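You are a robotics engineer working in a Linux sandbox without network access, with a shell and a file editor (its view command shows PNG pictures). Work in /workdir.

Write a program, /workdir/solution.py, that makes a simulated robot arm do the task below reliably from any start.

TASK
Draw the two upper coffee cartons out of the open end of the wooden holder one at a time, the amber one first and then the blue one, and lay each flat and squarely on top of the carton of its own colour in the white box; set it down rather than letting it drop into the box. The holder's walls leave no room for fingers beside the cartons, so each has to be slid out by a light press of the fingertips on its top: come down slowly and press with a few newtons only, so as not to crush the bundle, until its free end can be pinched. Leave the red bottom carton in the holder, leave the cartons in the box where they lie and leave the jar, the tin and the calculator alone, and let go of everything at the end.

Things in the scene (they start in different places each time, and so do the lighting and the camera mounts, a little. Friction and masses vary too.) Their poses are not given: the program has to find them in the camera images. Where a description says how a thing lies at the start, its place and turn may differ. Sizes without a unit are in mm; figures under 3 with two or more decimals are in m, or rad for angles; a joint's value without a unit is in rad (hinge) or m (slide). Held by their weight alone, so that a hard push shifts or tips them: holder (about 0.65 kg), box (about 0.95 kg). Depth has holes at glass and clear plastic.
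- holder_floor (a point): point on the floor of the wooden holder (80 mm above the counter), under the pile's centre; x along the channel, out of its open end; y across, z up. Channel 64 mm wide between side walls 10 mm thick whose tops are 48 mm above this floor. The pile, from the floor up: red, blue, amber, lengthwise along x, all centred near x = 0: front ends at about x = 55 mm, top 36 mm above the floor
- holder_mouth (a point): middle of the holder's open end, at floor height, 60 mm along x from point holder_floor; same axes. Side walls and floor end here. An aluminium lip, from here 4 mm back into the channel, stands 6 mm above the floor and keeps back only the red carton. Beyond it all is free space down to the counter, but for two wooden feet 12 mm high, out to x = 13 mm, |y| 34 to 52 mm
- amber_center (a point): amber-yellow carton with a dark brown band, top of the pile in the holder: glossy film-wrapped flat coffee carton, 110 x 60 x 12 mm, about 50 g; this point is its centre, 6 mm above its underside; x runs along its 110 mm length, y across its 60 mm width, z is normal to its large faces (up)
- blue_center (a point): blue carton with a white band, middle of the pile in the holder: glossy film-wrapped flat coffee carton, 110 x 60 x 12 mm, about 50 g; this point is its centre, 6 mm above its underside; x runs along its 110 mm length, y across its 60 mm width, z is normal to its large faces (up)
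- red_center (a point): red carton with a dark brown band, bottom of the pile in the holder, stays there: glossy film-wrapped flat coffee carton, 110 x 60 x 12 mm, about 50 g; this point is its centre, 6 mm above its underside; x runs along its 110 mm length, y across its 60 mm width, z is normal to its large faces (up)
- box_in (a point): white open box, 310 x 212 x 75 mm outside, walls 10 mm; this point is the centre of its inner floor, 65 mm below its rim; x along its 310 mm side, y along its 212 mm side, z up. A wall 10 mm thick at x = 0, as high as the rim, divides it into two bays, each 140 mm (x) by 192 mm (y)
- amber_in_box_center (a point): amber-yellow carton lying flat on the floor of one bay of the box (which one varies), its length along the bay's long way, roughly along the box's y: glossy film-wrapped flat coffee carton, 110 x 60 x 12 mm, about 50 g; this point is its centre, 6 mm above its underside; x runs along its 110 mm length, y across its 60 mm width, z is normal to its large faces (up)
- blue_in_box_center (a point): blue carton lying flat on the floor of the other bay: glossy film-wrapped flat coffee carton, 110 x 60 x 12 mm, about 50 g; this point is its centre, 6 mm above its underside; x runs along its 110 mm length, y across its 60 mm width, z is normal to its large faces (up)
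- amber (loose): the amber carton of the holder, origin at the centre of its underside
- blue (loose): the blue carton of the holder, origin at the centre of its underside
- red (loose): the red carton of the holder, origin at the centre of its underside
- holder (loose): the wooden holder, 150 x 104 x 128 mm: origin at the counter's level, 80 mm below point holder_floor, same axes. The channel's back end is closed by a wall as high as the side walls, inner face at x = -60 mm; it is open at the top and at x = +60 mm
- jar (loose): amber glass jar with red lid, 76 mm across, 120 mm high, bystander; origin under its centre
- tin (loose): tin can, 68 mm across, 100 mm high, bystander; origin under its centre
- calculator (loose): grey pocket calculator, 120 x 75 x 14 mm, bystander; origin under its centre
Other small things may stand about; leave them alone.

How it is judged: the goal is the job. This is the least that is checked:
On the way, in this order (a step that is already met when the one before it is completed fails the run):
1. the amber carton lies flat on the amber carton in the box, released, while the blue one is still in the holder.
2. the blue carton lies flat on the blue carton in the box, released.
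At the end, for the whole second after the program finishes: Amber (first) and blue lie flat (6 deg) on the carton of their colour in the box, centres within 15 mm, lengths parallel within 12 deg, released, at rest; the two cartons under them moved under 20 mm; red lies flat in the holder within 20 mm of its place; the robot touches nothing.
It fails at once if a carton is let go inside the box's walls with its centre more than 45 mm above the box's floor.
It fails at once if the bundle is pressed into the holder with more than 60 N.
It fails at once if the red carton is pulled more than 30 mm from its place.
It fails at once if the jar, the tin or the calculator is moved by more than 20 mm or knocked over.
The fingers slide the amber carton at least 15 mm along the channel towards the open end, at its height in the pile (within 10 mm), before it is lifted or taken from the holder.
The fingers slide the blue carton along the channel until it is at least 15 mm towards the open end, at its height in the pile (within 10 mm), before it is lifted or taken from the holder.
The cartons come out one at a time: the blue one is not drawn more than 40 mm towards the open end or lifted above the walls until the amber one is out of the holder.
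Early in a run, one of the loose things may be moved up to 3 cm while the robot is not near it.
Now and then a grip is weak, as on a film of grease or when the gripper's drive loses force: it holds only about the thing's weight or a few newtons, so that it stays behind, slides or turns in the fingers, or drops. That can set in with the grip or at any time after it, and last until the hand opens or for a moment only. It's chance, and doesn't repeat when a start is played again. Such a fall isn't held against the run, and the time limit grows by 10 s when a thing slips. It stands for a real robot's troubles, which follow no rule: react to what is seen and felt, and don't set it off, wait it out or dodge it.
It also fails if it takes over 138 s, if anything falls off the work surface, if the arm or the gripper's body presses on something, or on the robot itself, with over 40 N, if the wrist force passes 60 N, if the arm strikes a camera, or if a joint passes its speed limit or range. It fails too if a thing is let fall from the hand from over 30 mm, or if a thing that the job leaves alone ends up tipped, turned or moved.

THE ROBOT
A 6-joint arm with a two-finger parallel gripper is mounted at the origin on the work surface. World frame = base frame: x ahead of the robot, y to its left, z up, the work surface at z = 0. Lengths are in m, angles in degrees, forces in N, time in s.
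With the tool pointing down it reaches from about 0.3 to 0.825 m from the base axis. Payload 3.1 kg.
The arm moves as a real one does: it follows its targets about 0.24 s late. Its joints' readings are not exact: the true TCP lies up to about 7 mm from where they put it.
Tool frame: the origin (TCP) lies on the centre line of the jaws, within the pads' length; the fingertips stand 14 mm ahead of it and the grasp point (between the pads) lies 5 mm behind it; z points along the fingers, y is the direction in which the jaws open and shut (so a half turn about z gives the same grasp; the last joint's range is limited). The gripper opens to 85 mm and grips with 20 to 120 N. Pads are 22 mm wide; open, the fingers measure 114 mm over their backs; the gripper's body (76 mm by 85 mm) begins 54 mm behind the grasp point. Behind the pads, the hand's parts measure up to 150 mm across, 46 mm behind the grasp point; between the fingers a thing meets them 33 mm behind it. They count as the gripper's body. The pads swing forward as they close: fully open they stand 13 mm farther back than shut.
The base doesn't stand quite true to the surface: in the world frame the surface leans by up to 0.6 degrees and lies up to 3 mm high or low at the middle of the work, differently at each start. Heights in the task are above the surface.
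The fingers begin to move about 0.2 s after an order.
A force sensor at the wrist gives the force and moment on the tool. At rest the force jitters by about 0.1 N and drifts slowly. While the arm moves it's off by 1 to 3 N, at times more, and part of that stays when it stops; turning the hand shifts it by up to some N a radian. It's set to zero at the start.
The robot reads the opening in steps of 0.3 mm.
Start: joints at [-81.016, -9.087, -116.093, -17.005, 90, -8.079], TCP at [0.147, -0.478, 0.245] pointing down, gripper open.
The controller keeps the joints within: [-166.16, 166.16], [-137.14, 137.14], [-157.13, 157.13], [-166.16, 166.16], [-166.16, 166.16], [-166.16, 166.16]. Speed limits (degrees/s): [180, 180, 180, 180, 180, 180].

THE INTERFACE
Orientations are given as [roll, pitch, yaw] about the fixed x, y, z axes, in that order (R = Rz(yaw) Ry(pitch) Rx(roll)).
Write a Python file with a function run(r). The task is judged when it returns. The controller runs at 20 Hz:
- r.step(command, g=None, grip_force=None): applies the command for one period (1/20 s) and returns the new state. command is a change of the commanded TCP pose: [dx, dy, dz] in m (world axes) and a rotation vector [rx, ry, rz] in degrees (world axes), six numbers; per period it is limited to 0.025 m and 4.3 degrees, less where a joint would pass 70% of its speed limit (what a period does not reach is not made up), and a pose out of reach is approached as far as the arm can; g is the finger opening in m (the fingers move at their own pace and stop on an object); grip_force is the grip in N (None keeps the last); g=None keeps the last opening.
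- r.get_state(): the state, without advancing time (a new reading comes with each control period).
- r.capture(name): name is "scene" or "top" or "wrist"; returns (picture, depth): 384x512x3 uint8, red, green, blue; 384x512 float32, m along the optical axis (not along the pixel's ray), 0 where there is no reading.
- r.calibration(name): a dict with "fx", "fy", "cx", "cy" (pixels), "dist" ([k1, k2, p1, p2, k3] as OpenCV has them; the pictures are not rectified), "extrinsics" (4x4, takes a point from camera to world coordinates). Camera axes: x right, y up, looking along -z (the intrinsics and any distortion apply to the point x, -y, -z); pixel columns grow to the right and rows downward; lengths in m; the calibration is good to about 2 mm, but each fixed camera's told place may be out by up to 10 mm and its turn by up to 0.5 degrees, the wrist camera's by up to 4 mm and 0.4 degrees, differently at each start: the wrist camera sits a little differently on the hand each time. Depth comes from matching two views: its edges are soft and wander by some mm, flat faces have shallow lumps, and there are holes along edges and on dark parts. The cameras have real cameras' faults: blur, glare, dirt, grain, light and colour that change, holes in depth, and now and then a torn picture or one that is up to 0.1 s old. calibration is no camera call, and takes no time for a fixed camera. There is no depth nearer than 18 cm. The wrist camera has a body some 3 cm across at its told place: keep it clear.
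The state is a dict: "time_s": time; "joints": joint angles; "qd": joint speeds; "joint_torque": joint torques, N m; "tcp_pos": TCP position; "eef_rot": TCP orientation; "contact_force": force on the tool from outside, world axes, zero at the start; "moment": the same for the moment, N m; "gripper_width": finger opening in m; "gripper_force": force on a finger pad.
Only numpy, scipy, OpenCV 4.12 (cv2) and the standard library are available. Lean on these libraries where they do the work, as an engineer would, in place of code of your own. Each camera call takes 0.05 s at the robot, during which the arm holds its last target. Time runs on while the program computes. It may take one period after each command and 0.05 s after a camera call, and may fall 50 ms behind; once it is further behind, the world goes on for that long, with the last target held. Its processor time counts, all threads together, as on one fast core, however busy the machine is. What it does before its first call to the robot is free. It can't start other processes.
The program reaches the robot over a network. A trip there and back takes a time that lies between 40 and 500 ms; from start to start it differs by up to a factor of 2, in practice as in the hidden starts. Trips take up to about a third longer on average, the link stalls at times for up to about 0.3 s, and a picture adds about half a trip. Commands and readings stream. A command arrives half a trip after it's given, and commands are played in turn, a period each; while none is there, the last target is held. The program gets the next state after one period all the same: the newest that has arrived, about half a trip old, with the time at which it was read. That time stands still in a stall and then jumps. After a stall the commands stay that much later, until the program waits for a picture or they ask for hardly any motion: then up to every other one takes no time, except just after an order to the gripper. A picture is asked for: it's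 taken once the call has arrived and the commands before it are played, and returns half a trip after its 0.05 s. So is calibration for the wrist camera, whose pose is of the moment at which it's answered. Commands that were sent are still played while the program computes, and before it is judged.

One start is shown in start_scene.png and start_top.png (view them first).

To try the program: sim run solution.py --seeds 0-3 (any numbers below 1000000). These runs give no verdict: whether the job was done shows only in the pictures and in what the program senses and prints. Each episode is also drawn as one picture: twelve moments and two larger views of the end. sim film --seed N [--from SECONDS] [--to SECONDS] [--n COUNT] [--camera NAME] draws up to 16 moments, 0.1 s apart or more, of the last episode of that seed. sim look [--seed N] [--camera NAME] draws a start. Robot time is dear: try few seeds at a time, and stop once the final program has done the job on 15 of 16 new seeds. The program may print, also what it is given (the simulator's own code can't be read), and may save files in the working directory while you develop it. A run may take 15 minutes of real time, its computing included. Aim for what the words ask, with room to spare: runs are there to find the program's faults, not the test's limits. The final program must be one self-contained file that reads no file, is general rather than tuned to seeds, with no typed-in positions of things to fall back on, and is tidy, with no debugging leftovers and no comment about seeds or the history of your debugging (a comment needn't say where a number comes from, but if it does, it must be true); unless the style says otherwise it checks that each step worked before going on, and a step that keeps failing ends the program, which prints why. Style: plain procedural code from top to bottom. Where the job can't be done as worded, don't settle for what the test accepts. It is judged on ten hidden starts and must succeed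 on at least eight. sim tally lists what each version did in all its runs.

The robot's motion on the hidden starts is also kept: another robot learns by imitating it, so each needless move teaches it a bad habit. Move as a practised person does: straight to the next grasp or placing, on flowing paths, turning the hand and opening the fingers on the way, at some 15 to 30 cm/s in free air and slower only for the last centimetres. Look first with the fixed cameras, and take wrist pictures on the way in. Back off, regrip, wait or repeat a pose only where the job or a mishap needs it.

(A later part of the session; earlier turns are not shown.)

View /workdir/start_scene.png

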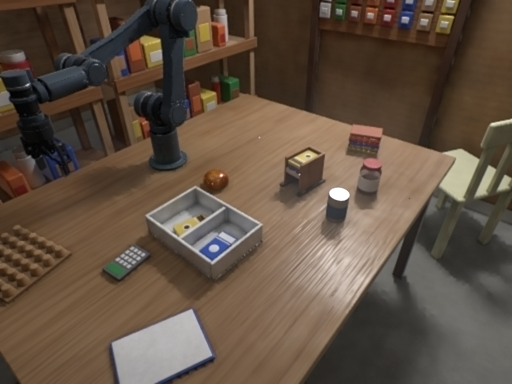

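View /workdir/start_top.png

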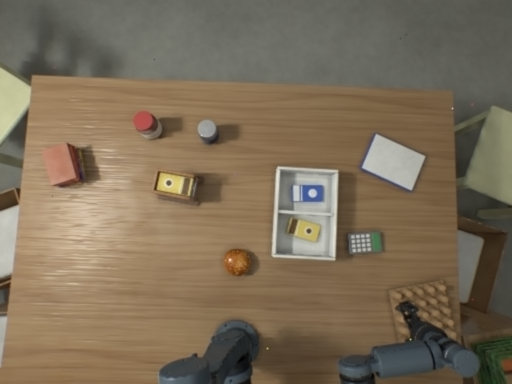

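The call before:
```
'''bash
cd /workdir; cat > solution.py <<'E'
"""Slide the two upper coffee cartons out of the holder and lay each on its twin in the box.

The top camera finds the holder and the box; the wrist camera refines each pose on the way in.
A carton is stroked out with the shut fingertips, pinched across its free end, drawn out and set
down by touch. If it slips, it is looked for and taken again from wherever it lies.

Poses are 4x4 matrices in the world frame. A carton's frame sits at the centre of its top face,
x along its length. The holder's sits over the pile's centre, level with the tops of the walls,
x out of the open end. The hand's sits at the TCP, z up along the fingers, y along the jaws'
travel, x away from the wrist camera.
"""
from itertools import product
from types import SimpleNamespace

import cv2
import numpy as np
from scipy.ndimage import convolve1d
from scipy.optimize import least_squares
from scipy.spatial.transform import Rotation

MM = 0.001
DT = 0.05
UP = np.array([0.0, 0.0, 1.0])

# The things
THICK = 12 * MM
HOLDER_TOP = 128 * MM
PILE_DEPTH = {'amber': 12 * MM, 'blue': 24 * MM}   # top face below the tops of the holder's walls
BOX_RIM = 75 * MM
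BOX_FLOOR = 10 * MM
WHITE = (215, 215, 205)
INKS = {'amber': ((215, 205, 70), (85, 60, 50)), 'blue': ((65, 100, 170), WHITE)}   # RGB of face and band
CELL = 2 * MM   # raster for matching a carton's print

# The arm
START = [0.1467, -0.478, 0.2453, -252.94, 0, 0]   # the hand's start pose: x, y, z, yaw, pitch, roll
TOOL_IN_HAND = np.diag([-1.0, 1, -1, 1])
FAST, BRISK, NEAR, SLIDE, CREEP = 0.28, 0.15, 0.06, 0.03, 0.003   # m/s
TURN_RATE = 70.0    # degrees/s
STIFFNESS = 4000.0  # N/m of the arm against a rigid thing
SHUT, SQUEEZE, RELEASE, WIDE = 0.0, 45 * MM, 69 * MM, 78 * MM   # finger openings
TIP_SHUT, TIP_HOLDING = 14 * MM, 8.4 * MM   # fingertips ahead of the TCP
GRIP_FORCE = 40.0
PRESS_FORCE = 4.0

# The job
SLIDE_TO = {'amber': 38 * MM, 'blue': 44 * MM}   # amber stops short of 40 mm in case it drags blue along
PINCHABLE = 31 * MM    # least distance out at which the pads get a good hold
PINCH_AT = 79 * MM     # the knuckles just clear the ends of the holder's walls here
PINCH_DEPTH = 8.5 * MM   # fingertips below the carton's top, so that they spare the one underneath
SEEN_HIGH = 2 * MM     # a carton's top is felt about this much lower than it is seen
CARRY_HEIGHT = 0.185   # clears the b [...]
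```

```text
seed 8: ran (47.95 s, 0.21 s of it while the program computed)
  peaks (forces smoothed over 0.04 s; joint_speed as a share of its limit): {'wrist_N': 9.0, 'joint_speed': 0.22}
    6.9 find_in_holder <[516.4 191.2 125.2] -86.4 t0.0> <[ -0.2   0.3 -10.4] -0.0 t0.2>
    12.7 stroke dz -0.8 F [0 0 0 0 0 0 0 0 0 0 0 0 0 0 0 0 0 0 0 0 0 3 4 6 7 8 6 4 4 4 5]
    15.8 draw_out <[-43.3   0.    2.1] 0.0 t0.0>
    19.0 find_held <[-42.1   0.8   0.6] -0.4 t3.9>
    23.1 touch_down True -0.9
    25.5 find_laid <[-0.4 -1.6 16.2] 0.0 t0.8>
    28.0 find_in_holder <[516.3 195.8 126.5] -87.6 t0.0> <[ -0.9   0.9 -21. ] -0.1 t0.1>
    33.5 stroke dz 0.0 F [0 0 0 0 0 0 0 0 0 0 0 0 0 0 0 0 0 0 0 2 4 6 6 4 4 5 5 5 6]
    36.8 draw_out <[-30.8   0.    2.1] 0.0 t0.0>
    40.1 find_held <[-30.6   0.3   4.1] 0.5 t0.9>
    44.0 touch_down True 0.3
    46.4 find_laid <[ 0.  -1.5 10.5] 0.3 t1.9>
    done: both cartons lie on their twins
    WEAK 16 [(16.1, 30, 59), (16.2, 27, 59), (16.4, 27, 59), (16.6, 27, 59), (16.7, 26, 59), (16.9, 26, 59)]
    saved /workdir/data/r21834521.pkl
seed 9: ran (47.78 s, 0.23 s of it while the program computed)
  peaks (forces smoothed over 0.04 s; joint_speed as a share of its limit): {'wrist_N': 8.88, 'joint_speed': 0.35}
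    7.5 find_in_holder <[597.9 142.4 122.7] -100.3 t0.0> <[ -0.9   0.6 -10.9] 0.3 t0.2>
    12.5 stroke dz 0.7 F [0 0 0 0 0 0 0 0 0 0 0 0 0 0 0 0 1 1 3 5 6 6 4 5 6 5]
    15.7 draw_out <[-41.    0.    2.1] 0.0 t0.0>
    18.8 find_held <[-40.2   0.4  -4.1] -0.1 t8.0>
    22.4 touch_down True 1.0
    24.8 find_laid <[-0.5 -3.8 18.1] 0.4 t0.1>
    27.1 find_in_holder <[597.9 138.9 122.2] -100.8 t0.0> <[ -1.   -0.5 -23.4] -0.4 t0.1>
    32.6 stroke dz 0.1 F [0 0 0 0 0 0 0 0 0 0 0 0 0 0 0 0 0 0 0 2 4 6 6 5 5 6 5 5 5]
    35.9 draw_out <[-37.9   0.    2.1] 0.0 t0.0>
    38.9 find_held <[-37.5   0.6   1.9] -0.4 t0.3>
    43.7 touch_down True -3.0
    46.2 find_laid <[-0.2 -1.3 10.1] -0.0 t1.1>
    done: both cartons lie on their twins
    WEAK 29 [(16.0, 28, 59), (16.2, 25, 59), (16.5, 25, 59), (16.8, 24, 59), (17.0, 24, 59), (17.2, 24, 59)]
    saved /workdir/data/r21834430.pkl
seed 13: ran (48.53 s, 0.19 s of it while the program computed)
  peaks (forces smoothed over 0.04 s; joint_speed as a share of its limit): {'wrist_N': 9.14, 'joint_speed': 0.23}
    7.2 find_in_holder <[636.5 294.9 123. ] -95.1 t0.0> <[ -0.4   0.6 -10.1] -0.4 t0.4>
    11.8 stroke dz 1.5 F [0 0 0 0 0 0 0 0 2 0 0 0 0 0 1 1 2 4 5 6 6 6 6]
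    14.9 draw_out <[-40.3   0.    2.1] 0.0 t0.0>
    18.8 find_held <[-40.6   0.7   3.7] -0.4 t0.8>
    22.3 touch_down True 1.4
    24.8 find_laid <[-1.4 -1.4 18.4] -0.2 t0.6>
    28.0 find_in_holder <[637.3 292.6 124.2] -95.6 t0.0> <[  1.2   0.2 -22.5] -0.6 t0.1>
    33.3 stroke dz 0.0 F [0 0 0 0 0 0 0 0 0 0 0 0 0 0 0 0 0 1 1 3 4 5 6 6 6 6 6 6]
    36.4 draw_out <[-36.7   0.    2.1] 0.0 t0.0>
    40.2 find_held <[-36.1   0.5   3.5] -0.2 t0.4>
    44.5 touch_down True -1.5
    47.0 find_laid <[ 0.3 -1.4  8.6] 0.0 t1.1>
    done: both cartons lie on their twins
    saved /workdir/data/r21833836.pkl
seed 14: ran (43.42 s, 0.23 s of it while the program computed)
  peaks (forces smoothed over 0.04 s; joint_speed as a share of its limit): {'wrist_N': 11.81, 'joint_speed': 0.24}
    6.6 find_in_holder <[609.2 245.4 124.2] -64.8 t0.0> <[  0.8  -0.  -11. ] -0.2 t0.1>
    11.7 stroke dz -0.0 F [ 0  0  0  0  0  0  0  0  0  0  0  0  0  0  0  0  0  1  3  6  6  6  6  7  9 11]
    14.5 draw_out <[-47.6   0.    2.1] 0.0 t0.0>
    17.7 find_held <[-45.5   0.7   5.9] -0.5 t0.8>
    20.3 touch_down True 3.4
    22.6 find_laid <[-0.2 -0.8 15.9] 0.0 t0.6>
    25.0 find_in_holder <[608.8 244.3 122.7] -65.1 t0.0> <[  0.1  -0.4 -21.5] -0.3 t0.1>
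    30.4 stroke dz 0.1 F [ 0  0  0  0  0  0  0  0  0  0  0  0  0  0  0  0  0  0  3  5  6  7  6  6  6  8 10 10]
    33.4 draw_out <[-44.2   0.    2.1] 0.0 t0.0>
    36.5 find_held <[-42.3   0.3   5. ] -0.2 t1.2>
    39.6 touch_down True 2.2
    41.9 find_laid <[ 0.3 -0.1 11.8] 0.3 t2.3>
    done: both cartons lie on their twins
    saved /workdir/data/r21832959.pkl
seed 16: stopped at 32.30 s: the force at the wrist passed 60 N (32.3 s, 0.07 s of it while the program computed)
  peaks (forces smoothed over 0.04 s; joint_speed as a share of its limit): {'wrist_N': 60.96, 'joint_speed': 0.26}
    7.1 find_in_holder <[432.  313.3 127.6] -86.6 t0.0> <[ -0.9  -0.2 -10.8] 0.0 t0.1>
    13.0 stroke dz -0.8 F [0 0 0 0 0 0 0 0 0 0 0 0 0 0 0 0 0 0 0 0 0 2 4 6 8 7 5 4 5 6 6 6]
    16.1 draw_out <[-39.2   0.    2.1] 0.0 t0.0>
    19.6 find_held <[-38.5   0.6   3.3] -0.4 t0.3>
    21.2 touch_down True 43.4
    23.9 find_laid <[ 2.4  2.3 18.2] -1.3 t0.8>
    26.6 find_in_holder <[431.9 303.8 126.5] -87.1 t0.0> <[ -8.7  -0.2 -22.2] -0.2 t0.1>
    30.3 stroke dz -0.3 F [ 0  0  0  0  0 16 21 25 26 22 22 23 24 24 25 26 27]
seed 17: ran (46.52 s, 0.13 s of it while the program computed)
  peaks (forces smoothed over 0.04 s; joint_speed as a share of its limit): {'wrist_N': 9.52, 'joint_speed': 0.27}
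    7.4 find_in_holder <[492.9 151.2 128. ] -91.1 t0.0> <[ -0.6   1.  -12.7] 0.0 t0.1>
    11.5 stroke dz 1.7 F [0 0 0 0 0 0 0 0 0 0 0 2 1 2 2 3 4 5 5 5]
    14.9 draw_out <[-39.6   0.    2.1] 0.0 t0.0>
    18.1 find_held <[-38.8   1.8   2.3] -2.3 t0.9>
    21.9 touch_down True 0.4
    24.4 find_laid <[-0.1 -2.6 16. ] -0.2 t0.4>
    26.9 find_in_holder <[497.1 147.  127.6] -93.0 t0.0> <[  0.6   0.3 -22.3] 0.1 t0.0>
    32.3 stroke dz -0.1 F [0 0 0 0 0 0 0 0 0 0 0 0 0 0 0 0 0 0 1 2 4 6 7 5 3 3 4 4]
    35.6 draw_out <[-33.8   0.    2.1] 0.0 t0.0>
    38.6 find_held <[-34.    0.5   1.7] -0.4 t0.6>
    42.4 touch_down True -0.0
    45.0 find_laid <[-1.5 -2.2 12.8] 0.0 t1.3>
    done: both cartons lie on their twins
    saved /workdir/data/r21843452.pkl
seed 18: ran (63.42 s, 0.21 s of it while the program computed)
  peaks (forces smoothed over 0.04 s; joint_speed as a share of its limit): {'wrist_N': 10.04, 'joint_speed': 0.37}
    6.8 find_in_holder <[593.1 188.  126.5] -120.5 t0.0> <[  1.9   0.9 -10.7] 0.3 t0.2>
    11.4 stroke dz 1.2 F [0 0 0 0 0 0 0 0 0 0 0 0 0 0 1 1 3 5 5 5 5 5 5]
    14.5 draw_out <[-42.6   0.    2.1] 0.0 t0.0>
    amber: not on its twin, looking for it
    17.5 find_stray <[572.5 154.5 117.3] -121.4 t1.5>
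    19.1 search <[573.6 152.4 116.2] -121.4 t2.7>
    19.1 find_laid None
    20.5 find_in_holder <[594.2 187.  126. ] -121.3 t0.0> <[39.1 -0.3 -9.4] -0.1 t0.3>
    23.3 draw_out <[-39.1   0.    2.1] 0.0 t0.0>
    amber: not on its twin, looking for it
    26.3 find_stray <[572.5 153.5 117.4] -121.1 t0.9>
    27.9 search <[573.4 152.  116.2] -121.2 t2.3>
    27.9 find_laid None
    29.4 find_in_holder <[594.3 186.9 126.3] -121.1 t0.0> <[39.6 -0.5 -9.9] -0.1 t0.3>
    32.2 draw_out <[-38.7   0.    2.1] 0.0 t0.0>
    35.7 find_held <[-39.9   0.3   3.6] 0.4 t1.2>
    39.0 touch_down True 1.5
    41.4 find_laid <[-2.  -1.7 15. ] -0.1 t0.2>
    44.1 find_in_holder <[594.  186.3 128.1] -120.9 t0.0> <[  0.    0.1 -21.4] -0.1 t0.0>
    49.4 stroke dz 0.0 F [0 0 0 0 0 0 0 0 0 0 0 0 0 0 0 0 0 1 1 3 4 5 5 5 6 5 5 5]
    52.5 draw_out <[-38.1   0.    2.1] 0.0 t0.0>
    56.0 find_held <[-37.5   0.7   4. ] -0.3 t0.4>
    59.5 touch_down True 1.1
    61.9 find_laid <[-1.3 -0.9 13.4] 0.1 t0.9>
    done: both cartons lie on their twins
    WEAK 48 [(14.8, 1, 60), (15.3, 1, 60), (15.7, 0, 59), (23.8, 1, 60), (24.3, 1, 60), (24.7, 0, 45)]
    saved /workdir/data/r21851999.pkl
seed 19: ran (49.53 s, 0.14 s of it while the program computed)
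  peaks (forces smoothed over 0.04 s; joint_speed as a share of its limit): {'wrist_N': 7.63, 'joint_speed': 0.32}
    7.2 find_in_holder <[424.2 242.7 126. ] -121.6 t0.0> <[  0.5   0.3 -12.8] 0.1 t0.4>
    11.7 stroke dz 2.2 F [0 0 0 0 0 0 0 0 0 0 0 0 0 2 3 6 7 7 4 3 3 4]
    15.0 draw_out <[-39.    0.    2.1] 0.0 t0.0>
    18.9 find_held <[-39.2   0.5   1.7] -0.1 t0.9>
    22.9 touch_down True -0.6
    25.4 find_laid <[-1.9 -0.1 14.2] 0.1 t1.0>
    28.4 find_in_holder <[424.2 243.  127.8] -122.4 t0.0> <[ -0.7   1.2 -21.7] -0.1 t0.0>
    33.9 stroke dz -0.0 F [0 0 0 0 0 0 0 0 0 0 0 0 0 0 0 0 0 0 1 2 4 6 7 5 3 4 4 4 4]
    37.2 draw_out <[-32.6   0.    2.1] 0.0 t0.0>
    41.5 find_held <[-33.    0.5   2. ] 0.2 t0.5>
    45.4 touch_down True -0.3
    47.9 find_laid <[-1.2 -0.  12.8] -0.0 t0.8>
    done: both cartons lie on their twins
    saved /workdir/data/r21845423.pkl
8 run
```

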